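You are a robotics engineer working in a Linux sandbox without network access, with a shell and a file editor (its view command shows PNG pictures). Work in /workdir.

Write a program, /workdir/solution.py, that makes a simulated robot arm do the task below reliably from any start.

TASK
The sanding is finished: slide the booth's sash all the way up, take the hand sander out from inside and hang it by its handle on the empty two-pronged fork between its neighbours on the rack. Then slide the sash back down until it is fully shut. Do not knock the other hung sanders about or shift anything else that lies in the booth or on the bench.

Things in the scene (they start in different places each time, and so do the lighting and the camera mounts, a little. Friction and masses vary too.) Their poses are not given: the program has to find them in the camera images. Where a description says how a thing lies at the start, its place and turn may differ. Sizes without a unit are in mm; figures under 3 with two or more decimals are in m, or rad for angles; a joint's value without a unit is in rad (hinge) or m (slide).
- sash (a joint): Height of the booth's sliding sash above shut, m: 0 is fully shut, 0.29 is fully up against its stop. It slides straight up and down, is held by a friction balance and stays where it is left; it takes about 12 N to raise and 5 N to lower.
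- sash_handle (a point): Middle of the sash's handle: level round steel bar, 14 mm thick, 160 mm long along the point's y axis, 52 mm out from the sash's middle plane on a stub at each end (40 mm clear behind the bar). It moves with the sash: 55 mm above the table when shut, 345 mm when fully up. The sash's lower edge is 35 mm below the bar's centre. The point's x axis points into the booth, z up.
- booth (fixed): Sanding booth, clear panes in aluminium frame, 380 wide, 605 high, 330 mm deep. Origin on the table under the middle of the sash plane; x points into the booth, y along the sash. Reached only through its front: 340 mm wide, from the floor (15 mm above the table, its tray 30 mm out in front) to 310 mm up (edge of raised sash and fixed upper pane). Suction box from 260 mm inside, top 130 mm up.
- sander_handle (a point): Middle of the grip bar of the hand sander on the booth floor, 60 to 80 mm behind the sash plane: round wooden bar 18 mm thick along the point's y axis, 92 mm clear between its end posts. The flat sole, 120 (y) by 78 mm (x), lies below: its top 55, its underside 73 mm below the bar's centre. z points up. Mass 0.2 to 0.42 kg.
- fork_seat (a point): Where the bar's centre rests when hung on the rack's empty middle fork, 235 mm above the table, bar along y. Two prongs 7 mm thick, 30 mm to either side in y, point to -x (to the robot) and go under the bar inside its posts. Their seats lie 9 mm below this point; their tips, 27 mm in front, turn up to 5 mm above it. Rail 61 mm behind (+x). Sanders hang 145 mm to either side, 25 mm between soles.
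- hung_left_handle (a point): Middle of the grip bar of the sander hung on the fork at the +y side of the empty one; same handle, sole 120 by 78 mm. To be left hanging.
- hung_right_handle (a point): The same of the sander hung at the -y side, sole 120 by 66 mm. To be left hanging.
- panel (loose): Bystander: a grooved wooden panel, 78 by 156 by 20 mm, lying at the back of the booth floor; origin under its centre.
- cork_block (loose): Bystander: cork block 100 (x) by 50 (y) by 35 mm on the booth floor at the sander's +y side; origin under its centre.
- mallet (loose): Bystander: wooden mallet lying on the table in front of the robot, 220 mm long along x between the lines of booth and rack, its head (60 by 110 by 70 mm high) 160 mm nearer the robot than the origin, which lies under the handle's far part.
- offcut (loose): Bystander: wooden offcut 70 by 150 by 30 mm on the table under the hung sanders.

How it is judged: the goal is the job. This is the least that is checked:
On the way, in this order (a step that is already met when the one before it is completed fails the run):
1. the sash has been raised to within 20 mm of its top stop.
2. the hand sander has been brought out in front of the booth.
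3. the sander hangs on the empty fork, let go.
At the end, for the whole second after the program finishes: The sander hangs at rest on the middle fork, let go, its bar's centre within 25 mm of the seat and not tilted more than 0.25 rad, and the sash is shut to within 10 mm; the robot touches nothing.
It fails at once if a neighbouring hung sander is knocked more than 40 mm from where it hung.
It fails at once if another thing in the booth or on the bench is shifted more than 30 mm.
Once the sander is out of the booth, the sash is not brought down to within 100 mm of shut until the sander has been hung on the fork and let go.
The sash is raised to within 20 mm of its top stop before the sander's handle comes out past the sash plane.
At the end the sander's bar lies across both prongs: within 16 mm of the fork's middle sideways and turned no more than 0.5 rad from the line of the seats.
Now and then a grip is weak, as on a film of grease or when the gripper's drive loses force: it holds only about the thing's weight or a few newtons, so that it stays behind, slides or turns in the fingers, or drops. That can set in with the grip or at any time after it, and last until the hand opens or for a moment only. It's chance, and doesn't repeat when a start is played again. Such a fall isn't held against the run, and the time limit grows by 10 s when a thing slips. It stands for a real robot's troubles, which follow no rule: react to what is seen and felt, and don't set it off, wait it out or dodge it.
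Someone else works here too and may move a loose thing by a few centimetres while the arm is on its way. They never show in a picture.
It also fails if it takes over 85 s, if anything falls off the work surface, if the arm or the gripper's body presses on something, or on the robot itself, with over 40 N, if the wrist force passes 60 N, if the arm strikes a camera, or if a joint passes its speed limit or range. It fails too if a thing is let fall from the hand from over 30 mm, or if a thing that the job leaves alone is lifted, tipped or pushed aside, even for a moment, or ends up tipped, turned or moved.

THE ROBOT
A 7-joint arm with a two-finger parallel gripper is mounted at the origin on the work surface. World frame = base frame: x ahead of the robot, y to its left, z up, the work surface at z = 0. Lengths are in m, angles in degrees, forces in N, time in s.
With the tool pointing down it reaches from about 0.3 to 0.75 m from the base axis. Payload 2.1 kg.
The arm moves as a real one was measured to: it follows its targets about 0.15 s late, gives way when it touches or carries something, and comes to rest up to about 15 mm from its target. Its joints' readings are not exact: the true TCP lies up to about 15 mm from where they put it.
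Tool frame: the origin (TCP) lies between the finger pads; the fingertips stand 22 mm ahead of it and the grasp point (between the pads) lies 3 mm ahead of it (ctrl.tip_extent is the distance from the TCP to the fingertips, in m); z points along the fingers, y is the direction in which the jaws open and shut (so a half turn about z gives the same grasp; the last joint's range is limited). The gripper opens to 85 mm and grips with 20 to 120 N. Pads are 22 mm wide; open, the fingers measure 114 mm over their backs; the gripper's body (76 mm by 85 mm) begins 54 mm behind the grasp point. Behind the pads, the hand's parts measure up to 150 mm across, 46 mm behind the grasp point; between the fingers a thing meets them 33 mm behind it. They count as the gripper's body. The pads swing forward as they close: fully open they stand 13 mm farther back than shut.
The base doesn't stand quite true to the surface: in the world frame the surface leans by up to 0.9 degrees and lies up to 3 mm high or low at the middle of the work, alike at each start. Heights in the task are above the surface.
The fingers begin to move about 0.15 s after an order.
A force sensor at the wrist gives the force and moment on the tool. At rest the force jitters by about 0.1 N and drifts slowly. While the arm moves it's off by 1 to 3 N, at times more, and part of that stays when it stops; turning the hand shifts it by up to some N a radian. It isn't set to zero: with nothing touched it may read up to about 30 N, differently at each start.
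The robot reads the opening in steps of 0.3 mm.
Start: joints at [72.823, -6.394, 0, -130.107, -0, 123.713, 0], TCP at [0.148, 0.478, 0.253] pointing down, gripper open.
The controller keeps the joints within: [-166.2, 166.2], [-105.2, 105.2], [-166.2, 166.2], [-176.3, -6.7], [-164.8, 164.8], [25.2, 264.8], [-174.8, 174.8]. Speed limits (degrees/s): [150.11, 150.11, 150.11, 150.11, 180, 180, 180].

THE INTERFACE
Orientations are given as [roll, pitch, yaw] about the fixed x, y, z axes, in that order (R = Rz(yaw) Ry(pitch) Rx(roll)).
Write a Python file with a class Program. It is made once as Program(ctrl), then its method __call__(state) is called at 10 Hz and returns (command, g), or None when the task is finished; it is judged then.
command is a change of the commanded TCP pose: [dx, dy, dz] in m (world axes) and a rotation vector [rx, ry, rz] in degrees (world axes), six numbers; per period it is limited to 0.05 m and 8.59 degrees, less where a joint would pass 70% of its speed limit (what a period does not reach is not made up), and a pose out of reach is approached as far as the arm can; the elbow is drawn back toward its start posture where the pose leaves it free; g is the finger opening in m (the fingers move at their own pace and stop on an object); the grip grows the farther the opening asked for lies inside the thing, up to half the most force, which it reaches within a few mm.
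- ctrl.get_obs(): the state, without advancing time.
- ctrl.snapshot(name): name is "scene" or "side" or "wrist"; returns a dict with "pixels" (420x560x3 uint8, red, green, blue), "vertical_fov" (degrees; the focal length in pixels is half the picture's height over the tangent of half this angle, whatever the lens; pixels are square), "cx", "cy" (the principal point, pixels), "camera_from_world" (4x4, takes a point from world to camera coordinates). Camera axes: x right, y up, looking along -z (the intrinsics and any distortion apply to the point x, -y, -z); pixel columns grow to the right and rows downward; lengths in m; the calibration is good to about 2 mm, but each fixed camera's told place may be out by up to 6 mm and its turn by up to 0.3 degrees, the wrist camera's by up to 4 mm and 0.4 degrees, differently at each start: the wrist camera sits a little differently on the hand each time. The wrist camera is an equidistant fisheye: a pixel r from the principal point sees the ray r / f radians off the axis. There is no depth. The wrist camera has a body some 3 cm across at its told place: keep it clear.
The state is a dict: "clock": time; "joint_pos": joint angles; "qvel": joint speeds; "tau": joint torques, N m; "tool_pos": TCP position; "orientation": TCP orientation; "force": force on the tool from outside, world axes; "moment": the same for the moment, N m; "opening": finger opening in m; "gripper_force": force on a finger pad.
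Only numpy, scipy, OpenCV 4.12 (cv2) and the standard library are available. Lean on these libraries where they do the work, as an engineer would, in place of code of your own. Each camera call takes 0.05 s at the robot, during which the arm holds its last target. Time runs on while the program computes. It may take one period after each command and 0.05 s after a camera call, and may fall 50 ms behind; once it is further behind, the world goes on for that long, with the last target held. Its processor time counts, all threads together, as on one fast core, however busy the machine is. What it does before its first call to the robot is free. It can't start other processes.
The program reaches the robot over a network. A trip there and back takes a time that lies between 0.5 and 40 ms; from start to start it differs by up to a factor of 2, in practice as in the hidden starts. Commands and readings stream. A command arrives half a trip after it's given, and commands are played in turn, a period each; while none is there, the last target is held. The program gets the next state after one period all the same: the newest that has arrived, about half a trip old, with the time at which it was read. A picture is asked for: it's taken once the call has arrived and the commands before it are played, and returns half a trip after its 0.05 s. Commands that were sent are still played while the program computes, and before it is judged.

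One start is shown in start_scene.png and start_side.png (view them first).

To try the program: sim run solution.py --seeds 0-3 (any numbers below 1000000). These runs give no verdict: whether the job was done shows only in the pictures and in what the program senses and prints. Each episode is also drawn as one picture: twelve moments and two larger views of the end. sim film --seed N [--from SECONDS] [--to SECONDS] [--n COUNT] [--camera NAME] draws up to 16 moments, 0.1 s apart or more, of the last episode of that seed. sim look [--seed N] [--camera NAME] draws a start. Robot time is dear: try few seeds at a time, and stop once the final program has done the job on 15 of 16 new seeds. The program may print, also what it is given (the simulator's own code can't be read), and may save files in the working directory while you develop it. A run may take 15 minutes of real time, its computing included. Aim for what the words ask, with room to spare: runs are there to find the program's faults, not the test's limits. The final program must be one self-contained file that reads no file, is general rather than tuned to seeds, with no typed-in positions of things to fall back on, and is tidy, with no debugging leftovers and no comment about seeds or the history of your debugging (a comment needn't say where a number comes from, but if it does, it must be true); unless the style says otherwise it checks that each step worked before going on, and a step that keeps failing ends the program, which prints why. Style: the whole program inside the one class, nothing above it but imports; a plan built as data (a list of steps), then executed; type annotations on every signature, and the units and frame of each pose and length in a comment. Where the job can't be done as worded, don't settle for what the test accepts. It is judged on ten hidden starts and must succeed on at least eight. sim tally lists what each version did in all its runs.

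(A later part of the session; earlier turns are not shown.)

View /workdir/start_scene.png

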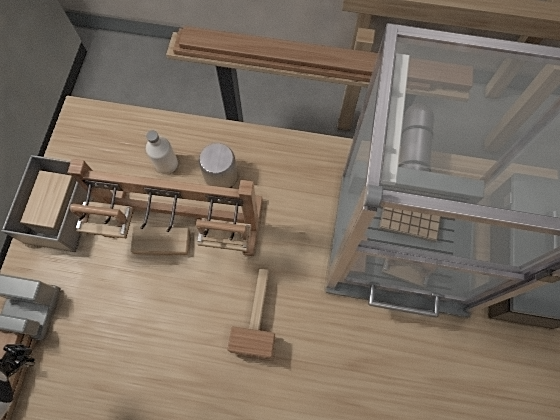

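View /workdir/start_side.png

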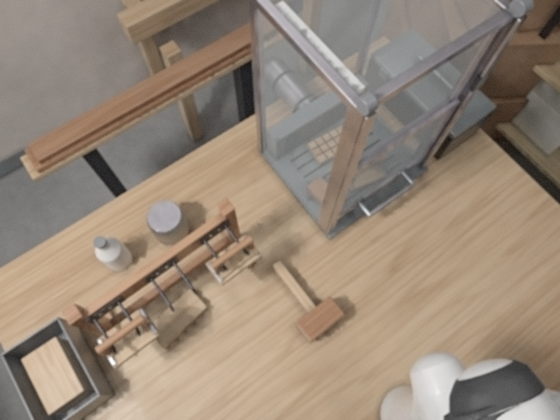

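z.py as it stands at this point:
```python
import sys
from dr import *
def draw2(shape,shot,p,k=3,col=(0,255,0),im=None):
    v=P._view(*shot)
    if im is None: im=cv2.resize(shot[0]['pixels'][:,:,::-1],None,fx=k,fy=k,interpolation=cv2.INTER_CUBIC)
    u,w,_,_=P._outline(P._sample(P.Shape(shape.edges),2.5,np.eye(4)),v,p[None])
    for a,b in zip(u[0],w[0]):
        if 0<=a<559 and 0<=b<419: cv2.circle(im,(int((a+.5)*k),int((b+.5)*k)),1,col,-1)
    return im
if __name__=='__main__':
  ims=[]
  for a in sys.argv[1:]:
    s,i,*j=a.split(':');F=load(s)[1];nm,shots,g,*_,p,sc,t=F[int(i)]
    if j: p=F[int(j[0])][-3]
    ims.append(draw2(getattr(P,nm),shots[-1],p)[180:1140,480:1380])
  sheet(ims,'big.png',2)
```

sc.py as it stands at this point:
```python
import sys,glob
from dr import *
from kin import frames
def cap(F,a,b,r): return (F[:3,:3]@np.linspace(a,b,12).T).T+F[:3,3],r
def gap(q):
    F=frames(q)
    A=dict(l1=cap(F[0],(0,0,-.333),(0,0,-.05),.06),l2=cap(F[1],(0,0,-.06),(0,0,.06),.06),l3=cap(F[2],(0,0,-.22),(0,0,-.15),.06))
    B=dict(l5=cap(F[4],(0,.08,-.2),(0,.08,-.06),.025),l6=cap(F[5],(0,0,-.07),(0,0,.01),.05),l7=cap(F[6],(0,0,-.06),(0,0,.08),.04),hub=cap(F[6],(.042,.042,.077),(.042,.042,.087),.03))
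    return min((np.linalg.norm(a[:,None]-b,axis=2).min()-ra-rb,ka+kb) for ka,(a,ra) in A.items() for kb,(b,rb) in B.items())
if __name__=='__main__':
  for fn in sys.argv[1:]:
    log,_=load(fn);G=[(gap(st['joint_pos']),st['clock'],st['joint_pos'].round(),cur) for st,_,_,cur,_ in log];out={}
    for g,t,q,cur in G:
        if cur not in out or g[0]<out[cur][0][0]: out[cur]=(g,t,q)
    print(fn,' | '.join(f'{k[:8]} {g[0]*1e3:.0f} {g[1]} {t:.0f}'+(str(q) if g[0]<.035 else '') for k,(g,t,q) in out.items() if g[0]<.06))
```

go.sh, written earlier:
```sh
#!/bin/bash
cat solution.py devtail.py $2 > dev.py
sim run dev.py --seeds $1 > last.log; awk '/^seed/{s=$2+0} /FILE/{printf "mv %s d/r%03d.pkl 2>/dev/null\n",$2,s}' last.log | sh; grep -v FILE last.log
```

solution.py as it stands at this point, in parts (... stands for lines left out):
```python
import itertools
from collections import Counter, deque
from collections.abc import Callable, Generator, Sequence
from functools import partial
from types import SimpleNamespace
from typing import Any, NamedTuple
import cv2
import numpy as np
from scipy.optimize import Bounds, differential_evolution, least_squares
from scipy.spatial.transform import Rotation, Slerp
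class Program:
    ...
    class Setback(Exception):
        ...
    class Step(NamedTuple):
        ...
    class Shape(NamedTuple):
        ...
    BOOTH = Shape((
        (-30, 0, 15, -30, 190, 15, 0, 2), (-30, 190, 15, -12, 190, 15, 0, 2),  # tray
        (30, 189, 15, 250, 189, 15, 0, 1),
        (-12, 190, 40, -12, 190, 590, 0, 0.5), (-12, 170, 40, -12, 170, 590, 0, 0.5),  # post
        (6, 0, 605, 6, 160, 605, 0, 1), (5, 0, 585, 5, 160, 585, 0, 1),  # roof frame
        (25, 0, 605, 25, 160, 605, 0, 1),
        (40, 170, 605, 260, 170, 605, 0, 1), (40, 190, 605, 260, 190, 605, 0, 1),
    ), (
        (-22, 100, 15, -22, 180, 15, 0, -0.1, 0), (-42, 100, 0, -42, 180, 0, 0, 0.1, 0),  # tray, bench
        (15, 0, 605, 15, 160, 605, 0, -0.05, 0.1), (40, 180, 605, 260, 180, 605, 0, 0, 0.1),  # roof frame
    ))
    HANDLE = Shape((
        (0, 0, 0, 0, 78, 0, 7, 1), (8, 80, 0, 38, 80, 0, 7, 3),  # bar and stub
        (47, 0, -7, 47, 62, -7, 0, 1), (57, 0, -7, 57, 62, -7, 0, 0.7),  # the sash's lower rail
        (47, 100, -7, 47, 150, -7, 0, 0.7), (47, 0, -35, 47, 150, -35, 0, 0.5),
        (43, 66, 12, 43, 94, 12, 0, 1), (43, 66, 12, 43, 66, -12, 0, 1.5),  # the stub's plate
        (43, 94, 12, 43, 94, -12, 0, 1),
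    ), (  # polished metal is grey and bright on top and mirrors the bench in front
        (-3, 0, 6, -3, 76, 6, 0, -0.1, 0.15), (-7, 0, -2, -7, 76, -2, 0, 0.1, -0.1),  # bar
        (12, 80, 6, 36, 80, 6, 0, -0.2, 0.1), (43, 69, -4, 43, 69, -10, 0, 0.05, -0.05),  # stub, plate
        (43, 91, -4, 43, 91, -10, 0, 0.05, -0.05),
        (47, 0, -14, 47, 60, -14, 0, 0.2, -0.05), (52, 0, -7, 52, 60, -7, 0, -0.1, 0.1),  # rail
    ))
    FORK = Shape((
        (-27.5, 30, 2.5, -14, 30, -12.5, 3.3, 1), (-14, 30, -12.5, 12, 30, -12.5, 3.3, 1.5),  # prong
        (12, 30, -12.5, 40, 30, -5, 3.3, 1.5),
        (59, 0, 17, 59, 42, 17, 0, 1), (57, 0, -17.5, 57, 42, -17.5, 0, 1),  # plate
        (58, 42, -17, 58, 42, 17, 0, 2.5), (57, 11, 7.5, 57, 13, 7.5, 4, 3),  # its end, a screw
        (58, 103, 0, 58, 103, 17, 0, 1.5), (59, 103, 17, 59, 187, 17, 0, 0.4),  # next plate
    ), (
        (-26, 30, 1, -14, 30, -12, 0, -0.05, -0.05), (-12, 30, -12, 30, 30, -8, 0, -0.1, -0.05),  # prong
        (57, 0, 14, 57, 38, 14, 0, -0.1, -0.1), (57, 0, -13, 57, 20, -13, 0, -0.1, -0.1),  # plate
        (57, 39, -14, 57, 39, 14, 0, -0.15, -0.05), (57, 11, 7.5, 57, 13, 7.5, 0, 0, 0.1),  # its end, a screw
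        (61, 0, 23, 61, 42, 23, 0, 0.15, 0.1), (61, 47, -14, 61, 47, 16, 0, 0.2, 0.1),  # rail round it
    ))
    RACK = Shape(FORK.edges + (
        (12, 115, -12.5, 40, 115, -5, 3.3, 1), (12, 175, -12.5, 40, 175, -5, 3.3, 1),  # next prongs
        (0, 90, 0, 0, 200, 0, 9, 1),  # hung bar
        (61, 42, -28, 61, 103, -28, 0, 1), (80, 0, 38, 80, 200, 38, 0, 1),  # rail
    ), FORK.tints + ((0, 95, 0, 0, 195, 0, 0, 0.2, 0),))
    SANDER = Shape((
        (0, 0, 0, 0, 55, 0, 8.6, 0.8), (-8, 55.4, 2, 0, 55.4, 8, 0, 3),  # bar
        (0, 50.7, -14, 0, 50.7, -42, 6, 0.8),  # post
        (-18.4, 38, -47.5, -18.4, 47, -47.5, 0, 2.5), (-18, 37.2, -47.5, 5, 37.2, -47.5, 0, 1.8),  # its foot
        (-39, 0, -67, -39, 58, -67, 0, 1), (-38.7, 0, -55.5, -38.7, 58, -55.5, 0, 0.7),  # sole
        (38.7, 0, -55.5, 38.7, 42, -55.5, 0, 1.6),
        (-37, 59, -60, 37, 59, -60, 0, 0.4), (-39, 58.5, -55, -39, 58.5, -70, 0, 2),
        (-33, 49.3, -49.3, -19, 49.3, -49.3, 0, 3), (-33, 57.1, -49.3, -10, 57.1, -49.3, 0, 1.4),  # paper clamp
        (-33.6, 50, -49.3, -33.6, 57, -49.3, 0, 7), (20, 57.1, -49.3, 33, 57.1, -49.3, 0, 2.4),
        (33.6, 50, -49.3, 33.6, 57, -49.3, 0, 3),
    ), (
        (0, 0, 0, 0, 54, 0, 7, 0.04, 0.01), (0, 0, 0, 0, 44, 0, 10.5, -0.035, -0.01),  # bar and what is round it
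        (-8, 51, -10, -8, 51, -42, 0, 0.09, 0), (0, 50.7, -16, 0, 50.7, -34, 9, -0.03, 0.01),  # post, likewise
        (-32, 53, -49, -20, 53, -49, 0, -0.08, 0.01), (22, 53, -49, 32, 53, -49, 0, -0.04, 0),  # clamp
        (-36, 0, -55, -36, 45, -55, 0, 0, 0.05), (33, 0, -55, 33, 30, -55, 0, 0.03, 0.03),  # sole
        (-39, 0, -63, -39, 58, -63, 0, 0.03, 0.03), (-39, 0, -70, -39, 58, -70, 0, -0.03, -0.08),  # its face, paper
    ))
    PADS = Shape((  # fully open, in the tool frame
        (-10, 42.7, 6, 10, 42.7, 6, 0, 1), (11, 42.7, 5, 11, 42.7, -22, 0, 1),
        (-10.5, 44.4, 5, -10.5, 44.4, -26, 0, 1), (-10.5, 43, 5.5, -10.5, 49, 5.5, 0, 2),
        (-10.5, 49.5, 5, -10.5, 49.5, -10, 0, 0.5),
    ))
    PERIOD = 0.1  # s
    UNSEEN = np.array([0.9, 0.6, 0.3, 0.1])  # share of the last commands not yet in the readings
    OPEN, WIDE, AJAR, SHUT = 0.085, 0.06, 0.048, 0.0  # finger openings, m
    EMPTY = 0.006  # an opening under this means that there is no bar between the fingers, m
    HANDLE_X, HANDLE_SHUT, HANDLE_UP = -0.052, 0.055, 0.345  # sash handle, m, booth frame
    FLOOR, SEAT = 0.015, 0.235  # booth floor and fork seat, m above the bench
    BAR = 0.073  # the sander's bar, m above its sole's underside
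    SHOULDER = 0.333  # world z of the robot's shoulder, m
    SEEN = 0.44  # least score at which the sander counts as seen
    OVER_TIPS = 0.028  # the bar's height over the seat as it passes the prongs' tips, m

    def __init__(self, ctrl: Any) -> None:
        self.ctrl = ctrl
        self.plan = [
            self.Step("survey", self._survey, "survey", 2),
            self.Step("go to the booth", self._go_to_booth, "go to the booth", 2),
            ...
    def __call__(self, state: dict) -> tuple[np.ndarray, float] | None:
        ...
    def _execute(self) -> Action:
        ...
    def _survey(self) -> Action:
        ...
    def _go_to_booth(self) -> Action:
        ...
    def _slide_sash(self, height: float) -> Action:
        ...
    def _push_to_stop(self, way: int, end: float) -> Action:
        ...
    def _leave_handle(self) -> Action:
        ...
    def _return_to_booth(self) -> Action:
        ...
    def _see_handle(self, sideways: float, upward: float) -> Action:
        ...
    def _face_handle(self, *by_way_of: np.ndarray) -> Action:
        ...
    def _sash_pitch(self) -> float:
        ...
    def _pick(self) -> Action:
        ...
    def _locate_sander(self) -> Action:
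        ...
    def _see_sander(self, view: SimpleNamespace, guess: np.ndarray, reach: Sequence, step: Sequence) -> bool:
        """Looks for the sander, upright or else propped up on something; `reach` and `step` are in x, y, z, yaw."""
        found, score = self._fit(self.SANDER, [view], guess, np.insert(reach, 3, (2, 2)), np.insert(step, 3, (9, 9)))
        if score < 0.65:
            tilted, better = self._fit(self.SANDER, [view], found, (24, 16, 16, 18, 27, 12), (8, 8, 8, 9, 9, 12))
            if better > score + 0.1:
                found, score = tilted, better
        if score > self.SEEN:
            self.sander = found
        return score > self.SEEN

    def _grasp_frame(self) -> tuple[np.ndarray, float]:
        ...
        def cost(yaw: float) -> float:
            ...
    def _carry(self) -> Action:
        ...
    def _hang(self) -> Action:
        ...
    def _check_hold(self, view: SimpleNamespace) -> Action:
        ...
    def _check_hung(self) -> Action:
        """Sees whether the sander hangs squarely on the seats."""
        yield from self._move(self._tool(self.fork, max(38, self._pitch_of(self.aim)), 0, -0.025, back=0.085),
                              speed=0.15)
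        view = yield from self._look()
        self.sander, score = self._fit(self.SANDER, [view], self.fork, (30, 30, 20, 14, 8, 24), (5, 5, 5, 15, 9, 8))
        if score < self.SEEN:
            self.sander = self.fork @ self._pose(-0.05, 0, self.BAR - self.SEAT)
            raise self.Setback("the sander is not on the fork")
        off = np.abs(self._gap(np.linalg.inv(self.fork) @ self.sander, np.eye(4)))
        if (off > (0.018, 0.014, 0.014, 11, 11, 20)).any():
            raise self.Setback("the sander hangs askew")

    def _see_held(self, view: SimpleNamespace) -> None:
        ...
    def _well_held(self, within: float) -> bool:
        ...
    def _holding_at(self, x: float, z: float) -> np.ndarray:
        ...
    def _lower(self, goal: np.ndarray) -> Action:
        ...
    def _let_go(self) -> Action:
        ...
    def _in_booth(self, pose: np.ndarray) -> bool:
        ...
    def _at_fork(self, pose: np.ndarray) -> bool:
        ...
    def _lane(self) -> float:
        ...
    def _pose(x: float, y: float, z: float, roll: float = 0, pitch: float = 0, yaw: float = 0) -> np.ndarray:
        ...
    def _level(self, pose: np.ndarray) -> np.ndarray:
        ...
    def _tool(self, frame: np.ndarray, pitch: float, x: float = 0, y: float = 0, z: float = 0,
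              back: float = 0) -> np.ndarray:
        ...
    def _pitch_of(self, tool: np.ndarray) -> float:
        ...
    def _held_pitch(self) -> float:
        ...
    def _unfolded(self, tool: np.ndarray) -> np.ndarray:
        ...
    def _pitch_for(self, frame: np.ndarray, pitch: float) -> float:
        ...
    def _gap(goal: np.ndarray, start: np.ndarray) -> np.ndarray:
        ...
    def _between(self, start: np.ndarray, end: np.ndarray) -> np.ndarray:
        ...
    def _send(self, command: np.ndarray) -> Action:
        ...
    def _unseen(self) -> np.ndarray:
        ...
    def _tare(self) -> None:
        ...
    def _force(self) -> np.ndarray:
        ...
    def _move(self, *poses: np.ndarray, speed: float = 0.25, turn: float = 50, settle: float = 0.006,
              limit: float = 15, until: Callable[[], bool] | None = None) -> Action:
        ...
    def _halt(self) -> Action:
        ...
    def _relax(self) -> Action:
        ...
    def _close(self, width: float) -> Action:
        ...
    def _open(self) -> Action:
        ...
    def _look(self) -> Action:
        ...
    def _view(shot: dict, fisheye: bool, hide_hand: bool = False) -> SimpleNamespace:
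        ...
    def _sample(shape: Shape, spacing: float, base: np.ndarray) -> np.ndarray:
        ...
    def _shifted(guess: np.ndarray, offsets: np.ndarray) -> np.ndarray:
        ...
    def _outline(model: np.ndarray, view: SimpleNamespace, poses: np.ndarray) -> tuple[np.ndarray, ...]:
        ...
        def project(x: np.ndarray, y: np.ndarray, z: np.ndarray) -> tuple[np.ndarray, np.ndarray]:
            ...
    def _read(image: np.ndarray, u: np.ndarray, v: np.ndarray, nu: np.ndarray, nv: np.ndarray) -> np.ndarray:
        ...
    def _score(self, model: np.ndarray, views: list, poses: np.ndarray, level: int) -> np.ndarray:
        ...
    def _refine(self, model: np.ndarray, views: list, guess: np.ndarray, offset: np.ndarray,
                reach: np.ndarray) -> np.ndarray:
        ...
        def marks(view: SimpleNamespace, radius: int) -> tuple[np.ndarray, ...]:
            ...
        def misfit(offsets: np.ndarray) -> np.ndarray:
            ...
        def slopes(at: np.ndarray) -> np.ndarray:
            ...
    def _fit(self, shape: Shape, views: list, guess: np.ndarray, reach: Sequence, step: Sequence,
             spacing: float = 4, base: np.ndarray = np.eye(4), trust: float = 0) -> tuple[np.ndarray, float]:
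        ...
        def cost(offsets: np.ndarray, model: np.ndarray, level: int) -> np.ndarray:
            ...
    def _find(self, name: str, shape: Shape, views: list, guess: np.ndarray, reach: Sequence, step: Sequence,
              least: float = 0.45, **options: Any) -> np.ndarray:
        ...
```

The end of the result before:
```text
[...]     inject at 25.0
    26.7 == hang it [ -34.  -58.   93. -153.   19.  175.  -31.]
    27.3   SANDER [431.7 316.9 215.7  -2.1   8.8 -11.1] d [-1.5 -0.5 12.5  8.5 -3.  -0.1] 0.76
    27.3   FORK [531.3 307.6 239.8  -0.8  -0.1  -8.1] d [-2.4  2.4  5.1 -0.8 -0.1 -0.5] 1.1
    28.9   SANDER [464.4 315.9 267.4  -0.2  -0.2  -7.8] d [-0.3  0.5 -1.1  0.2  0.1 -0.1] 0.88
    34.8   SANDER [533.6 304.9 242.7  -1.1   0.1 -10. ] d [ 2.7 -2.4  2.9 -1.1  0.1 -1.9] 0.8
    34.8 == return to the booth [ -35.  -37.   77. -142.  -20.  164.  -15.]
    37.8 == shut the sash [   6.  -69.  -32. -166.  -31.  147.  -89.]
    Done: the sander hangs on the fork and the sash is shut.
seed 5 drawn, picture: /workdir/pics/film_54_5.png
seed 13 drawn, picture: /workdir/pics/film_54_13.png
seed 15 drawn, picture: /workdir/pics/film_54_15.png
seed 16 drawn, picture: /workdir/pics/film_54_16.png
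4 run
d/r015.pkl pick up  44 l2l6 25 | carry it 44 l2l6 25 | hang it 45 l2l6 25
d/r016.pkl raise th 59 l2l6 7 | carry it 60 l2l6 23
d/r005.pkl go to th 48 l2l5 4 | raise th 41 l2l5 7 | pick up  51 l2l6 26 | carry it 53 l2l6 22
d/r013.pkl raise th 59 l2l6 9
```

```bash
cd /workdir && export OMP_NUM_THREADS=1; mkdir -p d/v10; for s in 015 016 005 013; do cp d/r$s.pkl d/v10/; done; sim film --seed 16 --from 23.9 --to 25.4 --n 16 --camera side; python3 - <<'E'
from z import *
F=load(16)[1];sheet([cv2.resize(F[i][1][-1][0]['pixels'][:,:,::-1],None,fx=1.5,fy=1.5,interpolation=cv2.INTER_CUBIC) for i in (9,11,13)],'big.png',2)
E
```

View /workdir/big.png

```text
picture: /workdir/pics/part_0_16.png
```

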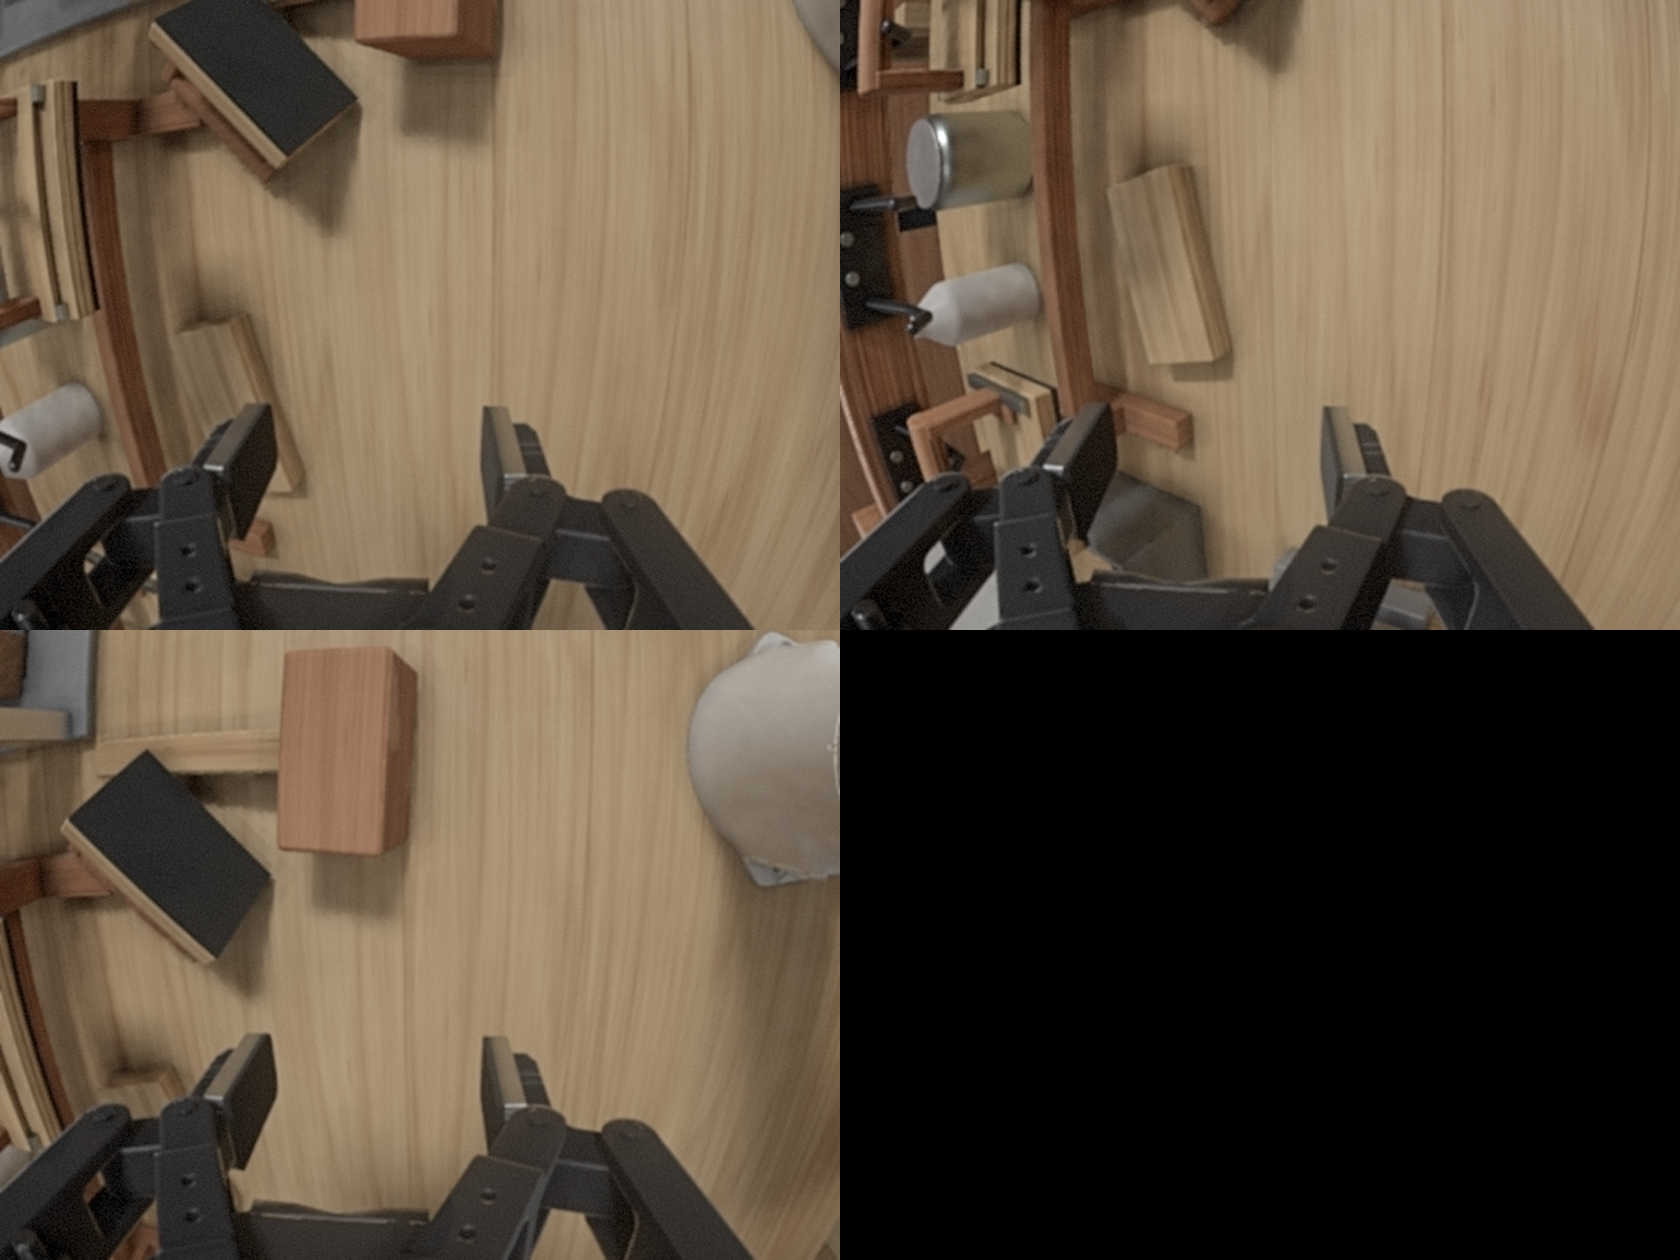

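```bash
cd /workdir && export OMP_NUM_THREADS=1; python3 - <<'E'
s=open('solution.py').read()
def rep(a,b,n=1):
    global s
    assert s.count(a)==n,(a,s.count(a))
    s=s.replace(a,b)
rep("        if score < self.SEEN:\n            self.sander = self.fork","        if score < 0.38:\n            self.sander = self.fork")
rep("    SEEN = 0.44  # least score at which the sander counts as seen\n","")
rep('''        if score > self.SEEN:
            self.sander = found
        return score > self.SEEN
''','''        if score < 0.44:
            return False
        self.sander = found
        return True
''')
open('solution.py','w').write(s)
E
cat > weak2.py <<'E'
Dev=Program
class Program(Dev):
    done=None;until=0
    def __call__(s,st):
        r=super().__call__(st)
        if s.done is None: s.done=set()
        x,y,z=st['tool_pos'];k=round(s.fork[1,3]*100);hit=None
        if r and r[1]==0 and st['gripper_force']>30:
            rel=(np.linalg.inv(s.fork)@s.hand)[:3,3]
            if k in(-26,-27) and s.cur[:5]=='carry' and y<-.085: hit='a'
            if k in(28,) and s.cur[:5]=='carry' and y>-.13: hit='b'
            if k in(30,) and s.cur[:5]=='raise' and z>.2: hit='c'
            if k in(30,) and s.cur[:4]=='shut' and z<.2: hit='d'
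            if k in(30,) and s.cur[:4]=='hang' and rel[0]>-.035: hit='e'
            if k in(-25,) and s.cur[:4]=='hang' and rel[0]>-.058: hit='f'
        if hit and hit not in s.done: s.done.add(hit);s.until=st['clock']+(1.2 if hit in 'cd' else .5);s.g=.0145 if hit in 'cd' else .0185;print('inject',hit,round(st['clock'],1))
        if r and st['clock']<s.until and r[1]==0: r=(r[0],s.g)
        return r
E
./go.sh 15,16,18,23 weak2.py | grep -v -e PADS -e BOOTH -e RACK -e survey -e 'go to the' ;  python3 sc.py d/r015.pkl d/r016.pkl d/r018.pkl d/r023.pkl
```

```text
seed 15: ran (74.2 s, 5.16 s of it while the program computed)
  peaks (forces smoothed over 0.04 s; joint_speed as a share of its limit): {'wrist_N': 27.52, 'joint_speed': 0.73}
  printed:
    5.0   HANDLE [541.9 192.2 126.9  -0.1   0.1  -2.9] d [ 5.2 -2.8 25.1 -0.1  0.1  1.4] 1.08
    6.0   HANDLE [539.8 193.4 124.3  -0.   -0.1  -2.7] d [-2.2  1.1 -2.6 -0.  -0.1  0.2] 1.03
    6.0 == raise the sash [ -51.  -31.   73. -163.  -22.  195.  146.]
    13.8   HANDLE [541.7 190.2 348.6  -0.1  -0.6  -2.6] d [ 2.1 -3.1 -2.1 -0.1 -0.6  0.1] 1.04
    13.8 == pick up the sander [  -6.  -44.   28. -159.  -16.  169.  131.]
    15.6   SANDER [662.9 190.5  89.6  -0.2   0.5   6.9] d [ 9.1  5.9  4.9 -0.2  0.5  9.5] 0.88
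    16.9   SANDER [661.6 189.1  89.2  -0.   -0.8   7. ] d [-1.5 -1.3 -0.5 -0.  -0.8  0.1] 0.83
    20.0   SANDER [666.3 189.3 107.7   0.    0.6   7.4] d [ 2.4  0.4  2.3 -0.9 -0.   0. ] 0.86
    20.0 == carry it to the rack [-113.  -54.  120. -126.  -31.  217.  158.]
    inject a 23.6
    24.5 s: could not carry it to the rack: the sander slipped out of the fingers
    24.5 == pick up the sander [   6.  -44.  -65. -170.  -35.  173.   64.]
    25.5   SANDER [ 323.  -123.8   62.8    0.5    0.9    7.1] d [-34.9 115.6 -25.2   0.5   0.9   7.1] 0.51
    25.5   SANDER [ 324.4 -120.2   58.    -2.6    2.9    6.8] d [ 2.   3.3 -4.8 -3.   1.9 -0.3] 0.55
    28.1   SANDER [ 323.2 -118.4   75.3   -0.9    0.8    8.6] d [ 0.9  5.3 12.5 -0.9  0.8  1.6] 0.63
    28.1   SANDER [ 323.4 -118.4   78.2   -0.9    1.1    8.6] d [ 0.1 -0.1  2.9 -0.1  0.3 -0.1] 0.66
    31.5   SANDER [ 324.2 -112.9  100.9    0.8   -0.3    9.1] d [-5.4  0.1 -1.1 -0.2 -1.2 -0.2] 0.63
    31.5 == carry it to the rack [  11.  -18.  -37. -168.  -22.  154.   75.]
    33.5 == hang it [  -5.  -22.  -30. -141.  -13.  124.   64.]
    34.1   SANDER [ 359.4 -258.   270.1   -0.1    1.    -0.8] d [-0.4 -0.  -1.3  0.1  0.2 -0. ] 0.65
    38.4 s: could not hang it: the hold would not do, so the sander was set down
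    38.4 == pick up the sander [ -31.   -4.   -8. -153.    5.  153.   48.]
    39.5   SANDER [ 331.7 -257.3   82.4   -0.3   -1.3   -0.9] d [-9.3 -1.4 -5.6 -0.3 -1.3 -0.9] 0.63
    39.5   SANDER [ 331.7 -256.5   82.3   -1.4   -1.7   -1.2] d [-0.   0.8 -0.1 -1.1 -0.4 -0.3] 0.62
    41.5   SANDER [ 338.8 -255.5   75.9   -0.7    0.6   -1. ] d [ 7.   1.9 -6.5 -0.7  0.6 -0. ] 0.71
    45.0 s: could not pick up the sander: the hand ran into something
    45.0 == pick up the sander [   3.  -14.  -45. -166.   50.  173.    2.]
    46.5   SANDER [ 330.  -258.1   83.5   -0.2   -1.5   -0.6] d [-8.8 -2.7 -4.5 -0.2 -1.5 -0.6] 0.63
    46.5   SANDER [ 329.6 -257.9   83.9   -0.5   -1.9   -0.6] d [-0.4  0.3  0.4 -0.3 -0.4 -0. ] 0.63
    48.4   SANDER [ 336.7 -255.5   77.2   -0.6   -0.3   -0.9] d [ 6.7  2.7 -6.3 -0.6 -0.3 -0.4] 0.71
    52.9   SANDER [ 335.3 -253.4   94.9   -1.2   -0.9   -1.6] d [-1.7 -0.5  2.7  1.8  0.7  0.3] 0.83
    52.9 == carry it to the rack [  37.  -63.  -92. -168.   49.  206.  -31.]
    54.9 == hang it [  -3.  -36.  -40. -165.   56.  168.   -7.]
    55.1   SANDER [ 359.1 -261.5  244.     0.1   -2.2   -1.4] d [-0.2 -0.2 -1.9  0.2  0.6  0.2] 0.73
    55.1   FORK [ 471.6 -268.4  236.    -0.5   -0.    -0.2] d [-3.2 -3.5  2.2 -0.5 -0.   0.7] 1.12
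    57.0   SANDER [ 408.8 -268.7  261.     0.6    0.5   -0. ] d [ 0.5  0.3  1.1 -0.  -0.6  0.1] 0.78
    62.0   SANDER [ 473.8 -270.2  233.    -1.2    3.7   -1.3] d [ 2.2 -1.8 -3.  -1.2  3.7 -1.1] 0.67
    62.0 == return to the booth [ -22.  -25.  -18. -152.   59.  155.   -1.]
    65.4   HANDLE [541.7 189.7 349.7   0.   -0.3  -3. ] d [ 0.1 -0.4  1.1  0.  -0.3 -0.3] 1.0
    65.4 == shut the sash [ -26.  -54.   52. -155.   48.  163.   84.]
    72.8   HANDLE [538.2 194.3  55.2   0.1  -0.1  -2.7] d [-3.8  4.4 -2.6  0.1 -0.1  0.3] 1.03
    Done: the sander hangs on the fork and the sash is shut.
seed 16: ran (67.81 s, 4.53 s of it while the program computed)
  peaks (forces smoothed over 0.04 s; joint_speed as a share of its limit): {'wrist_N': 28.43, 'joint_speed': 0.73}
  printed:
    5.0   HANDLE [ 463.4 -208.7  110.6   -0.2   -0.2   -0.4] d [ 4.1 -8.3  7.4 -0.2 -0.2  0.6] 0.84
    5.9   HANDLE [ 462.9 -206.7  110.8   -0.2   -0.6   -0.4] d [-0.5  2.   0.2 -0.2 -0.6  0. ] 0.88
    5.9 == raise the sash [  20.  -29.  -62. -166.  -45.  173.  -91.]
    13.6   HANDLE [ 464.2 -210.3  345.6   -0.3   -0.6   -0.2] d [ 1.4 -3.6 -2.2 -0.3 -0.6  0.2] 0.84
    13.6 == pick up the sander [  -8.  -59.  -25. -168.   10.  161. -128.]
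    15.9   SANDER [ 576.6 -215.4   93.    -0.4   -1.8    3.2] d [ 0.4 -4.7  6.8 -0.4 -1.8  3.4] 0.9
    17.4   SANDER [ 576.6 -216.1   91.2   -0.3   -1.3    4.3] d [-0.  -0.7 -1.8 -0.3 -1.3  1.1] 0.88
    20.6   SANDER [ 580.2 -220.3  110.9   -2.3    1.     2.9] d [-2.   0.1  1.7  1.3 -1.7 -0.2] 0.83
    20.6 == carry it to the rack [  85.  -64. -113. -143.    4.  213. -165.]
    inject b 23.1
    24.0 s: could not carry it to the rack: the sander slipped out of the fingers
    24.0 == pick up the sander [  -4.  -41.   10. -169.   10.  146.  -94.]
    25.0   SANDER [349.3 -61.9  83.   -1.   -0.8  -9.4] d [-22.2 -65.7  -5.   -1.   -0.8  -9.4] 0.64
    25.0   SANDER [348.8 -61.1  84.6  -1.8  -1.3  -9.6] d [-0.7  0.7  1.7 -0.8 -0.6 -0.2] 0.65
    26.9   SANDER [350.2 -60.5  78.   -0.8  -0.2  -8.9] d [ 0.6  1.5 -4.9 -0.8 -0.2  0.5] 0.65
    26.9   SANDER [350.4 -60.4  77.1  -0.8  -0.   -8.9] d [ 0.1  0.2 -0.9 -0.   0.1  0. ] 0.66
    30.4   SANDER [352.5 -61.2  98.5  -2.2   1.   -8.7] d [ 2.7  0.1  3.5  1.2 -0.9  0.1] 0.58
    30.4 == carry it to the rack [ -17.  -15.    8. -167.    2.  157.  -92.]
    33.5 == hang it [  14.  -21.   23. -141.    9.  126.  -59.]
    34.0   SANDER [363.4 274.9 272.6   0.3   0.6  -0.2] d [-0.2 -0.   0.1 -0.2  0.1  0. ] 0.6
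    38.5 s: could not hang it: the hold would not do, so the sander was set down
    38.5 == pick up the sander [  33.   -4.    7. -152.   -8.  153.  -42.]
    39.6   SANDER [342.7 283.6  81.1  -0.1   1.    0.2] d [ 0.   2.4 -6.9 -0.1  1.   0.2] 0.69
    41.2   SANDER [339.9 282.6  78.8   0.2   0.    0.8] d [-2.8 -0.9 -2.3  0.2  0.   0.6] 0.76
    46.0   SANDER [339.9 281.9 101.1   0.6   0.2   0.3] d [ 0.6 -0.4  2.1  0.5 -0.2  0. ] 0.9
    46.0 == carry it to the rack [  29.   -2.   21. -158. -108.  144.   60.]
    47.4 == hang it [  35.  -25.   11. -161.  -80.  151.   24.]
    47.5   SANDER [357.5 275.2 235.3  -0.3  -1.4  -0.3] d [ 0.1 -0.2 -0.5 -0.8 -0.4  0. ] 0.88
    47.5   FORK [475.5 280.3 240.9  -0.4  -0.2   0.3] d [-1.4  0.   6.  -0.4 -0.2  0.2] 1.04
    49.4   SANDER [412.1 281.  266.    0.3   1.4   0.6] d [-0.   0.3  0.8  1.   0.3 -0. ] 0.89
    54.5   SANDER [477.  280.9 241.1   0.9  -0.1   1.5] d [ 1.5  0.6  0.2  0.9 -0.1  1.2] 0.82
    54.5 == return to the booth [  34.  -22.   10. -151.  -71.  149.   11.]
    58.2   HANDLE [ 465.8 -211.6  343.5   -0.1   -0.9   -0.4] d [ 1.5 -1.3 -2.  -0.1 -0.9 -0.2] 0.89
    58.2 == shut the sash [  17.  -74.  -52. -162.  -56.  149.  -83.]
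    66.5   HANDLE [ 466.6 -206.1   56.2   -0.1    0.3   -0.3] d [ 0.8  5.5  3.2 -0.1  0.3  0.1] 0.74
    Done: the sander hangs on the fork and the sash is shut.
seed 18: ran (49.29 s, 2.63 s of it while the program computed)
  peaks (forces smoothed over 0.04 s; joint_speed as a share of its limit): {'wrist_N': 26.26, 'joint_speed': 0.7}
  printed:
    5.2   HANDLE [ 539.4 -130.9   64.8   -0.2   -0.2   -3. ] d [  4.1  -3.8 -37.6  -0.2  -0.2   0.7] 0.95
    6.7   HANDLE [ 539.7 -127.    65.    -0.1   -0.1   -3.2] d [ 0.   3.9  0.2 -0.1 -0.1 -0.2] 0.85
    6.7 == raise the sash [   2.    7.  -24. -163.  -28.  215.  -79.]
    inject c 10.2
    15.1   HANDLE [ 541.4 -133.9  346.    -0.2   -0.4   -3. ] d [ 2.1 -6.7 -1.  -0.2 -0.4  0.2] 0.8
    15.1 == pick up the sander [  13.  -49.  -33. -162.  -46.  169.  -68.]
    17.9   SANDER [ 654.4 -138.3   90.9   -0.3   -0.5    5.4] d [ 1.1  1.5  5.4 -0.3 -0.5  8.4] 0.9
    20.4   SANDER [ 653.8 -140.3   89.9   -0.2   -0.3    6.4] d [-0.8 -2.  -1.  -0.2 -0.3  1. ] 0.86
    23.6   SANDER [ 655.9 -142.1  110.1   -1.     2.2    5.5] d [-1.2 -0.2  1.6  2.2 -1.4  0. ] 0.84
    23.6 == carry it to the rack [ -44.   41.   21. -130.  -31.  223.  -97.]
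    28.5 == hang it [ -34.  -36.   60. -152.  -98.  198.   36.]
    28.5   SANDER [387.9 270.8 216.1  -0.1  18.1  11.5] d [ 0.3 -0.2 -0.2 -0.7 -0.5 -0.1] 0.6
    28.5   FORK [500.7 296.7 235.5  -0.4   0.1  10.4] d [-2.8 -0.2  0.7 -0.4  0.1 -1.3] 1.3
    31.2   SANDER [437.4 285.8 265.2   0.1  -0.1  11.3] d [ 0.2 -0.1  0.3  0.5  0.2 -0.2] 0.78
    inject e 32.4
    36.3   SANDER [499.5 298.3 241.1   0.2  -0.1  11.7] d [-0.9  1.8  5.7  0.2 -0.1  1.3] 0.62
    36.3 == return to the booth [  38.  -19.   -1. -150.  -91.  159.   18.]
    39.7   HANDLE [ 541.6 -134.4  345.6   -0.1   -0.1   -2.8] d [ 0.2 -0.5 -0.4 -0.1 -0.1  0.1] 0.86
    39.7 == shut the sash [  15.  -47.  -36. -159.  -52.  169.  -64.]
    inject d 43.4
    47.9   HANDLE [ 540.3 -127.8   56.6   -0.1   -0.3   -2.8] d [-1.6  6.5  5.8 -0.1 -0.3 -0. ] 0.75
    Done: the sander hangs on the fork and the sash is shut.
seed 23: ran (44.09 s, 2.53 s of it while the program computed)
  peaks (forces smoothed over 0.04 s; joint_speed as a share of its limit): {'wrist_N': 28.33, 'joint_speed': 0.72}
  printed:
    5.0   HANDLE [541.2 183.9  91.4   0.1  -0.4  -2.2] d [ 10.5  -1.8 -12.5   0.1  -0.4   1.4] 1.07
    6.0   HANDLE [539.3 185.8  88.2   0.1  -0.1  -2.1] d [-2.   1.8 -3.2  0.1 -0.1  0.1] 1.03
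    6.0 == raise the sash [ -61.  -29.   82. -163.  -21.  199.  145.]
    14.2   HANDLE [541.4 182.5 349.3   0.2  -0.7  -1.9] d [ 2.2 -3.2 -0.6  0.2 -0.7  0.2] 1.15
    14.2 == pick up the sander [  -5.  -44.   27. -160.  -15.  170.  129.]
    16.2   SANDER [652.6 148.   91.6  -0.1  -0.5  -4. ] d [  0.4 -30.8   4.7  -0.1  -0.5  -2.1] 0.88
    17.7   SANDER [652.9 146.5  90.9   0.6  -1.5  -2.8] d [ 0.3 -1.5 -0.7  0.6 -1.5  1.2] 0.79
    20.8   SANDER [655.5 147.6 109.4   0.5  -0.1  -2.9] d [ 1.9  0.3  2.7 -0.1  1.   0.1] 0.85
    20.8 == carry it to the rack [-111.  -51.  119. -131.  -27.  213.  160.]
    25.8 == hang it [  13.  -39.  -67. -167.  -40.  178.   76.]
    25.8   SANDER [ 392.9 -237.   232.8    0.5    5.9   -4. ] d [ 0.3  0.1  0.1  0.2 -0.6  0.2] 0.75
    25.8   FORK [ 501.8 -251.4  237.7   -0.4   -0.3   -0.5] d [-6.1 -1.7  2.2 -0.4 -0.3  4.2] 0.88
    27.7   SANDER [ 436.3 -254.3  263.2    0.4    0.    -0.3] d [-0.  -0.  -0.5  0.1 -0.   0.1] 0.77
    inject f 28.5
    The sander slipped out over the fork.
    31.5   SANDER [ 494.6 -252.7  237.5   -0.3   -1.3   -0. ] d [-7.3 -1.4 -0.2 -0.3 -1.3  0.5] 0.71
    31.5 == return to the booth [  20.  -41.  -62. -160.    2.  177.   40.]
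    35.1   HANDLE [541.9 182.7 349.1   0.1  -1.1  -2.1] d [ 0.5  0.1 -0.2  0.1 -1.1 -0.2] 1.15
    35.1 == shut the sash [ -13.  -46.   36. -159.    8.  171.  111.]
    42.7   HANDLE [537.9 186.4  54.8   0.1  -0.4  -2.1] d [-4.1  3.6 -1.6  0.1 -0.4 -0.1] 1.08
    Done: the sander hangs on the fork and the sash is shut.
seed 15 drawn, picture: /workdir/pics/film_58_15.png
seed 16 drawn, picture: /workdir/pics/film_58_16.png
seed 18 drawn, picture: /workdir/pics/film_58_18.png
seed 23 drawn, picture: /workdir/pics/film_58_23.png
4 run
d/r015.pkl pick up  49 l2l6 42
d/r016.pkl raise th 59 l2l6 7 | pick up  39 l2l5 41 | carry it 58 l2l6 22
d/r018.pkl 
d/r023.pkl carry it 57 l2l5 23
```

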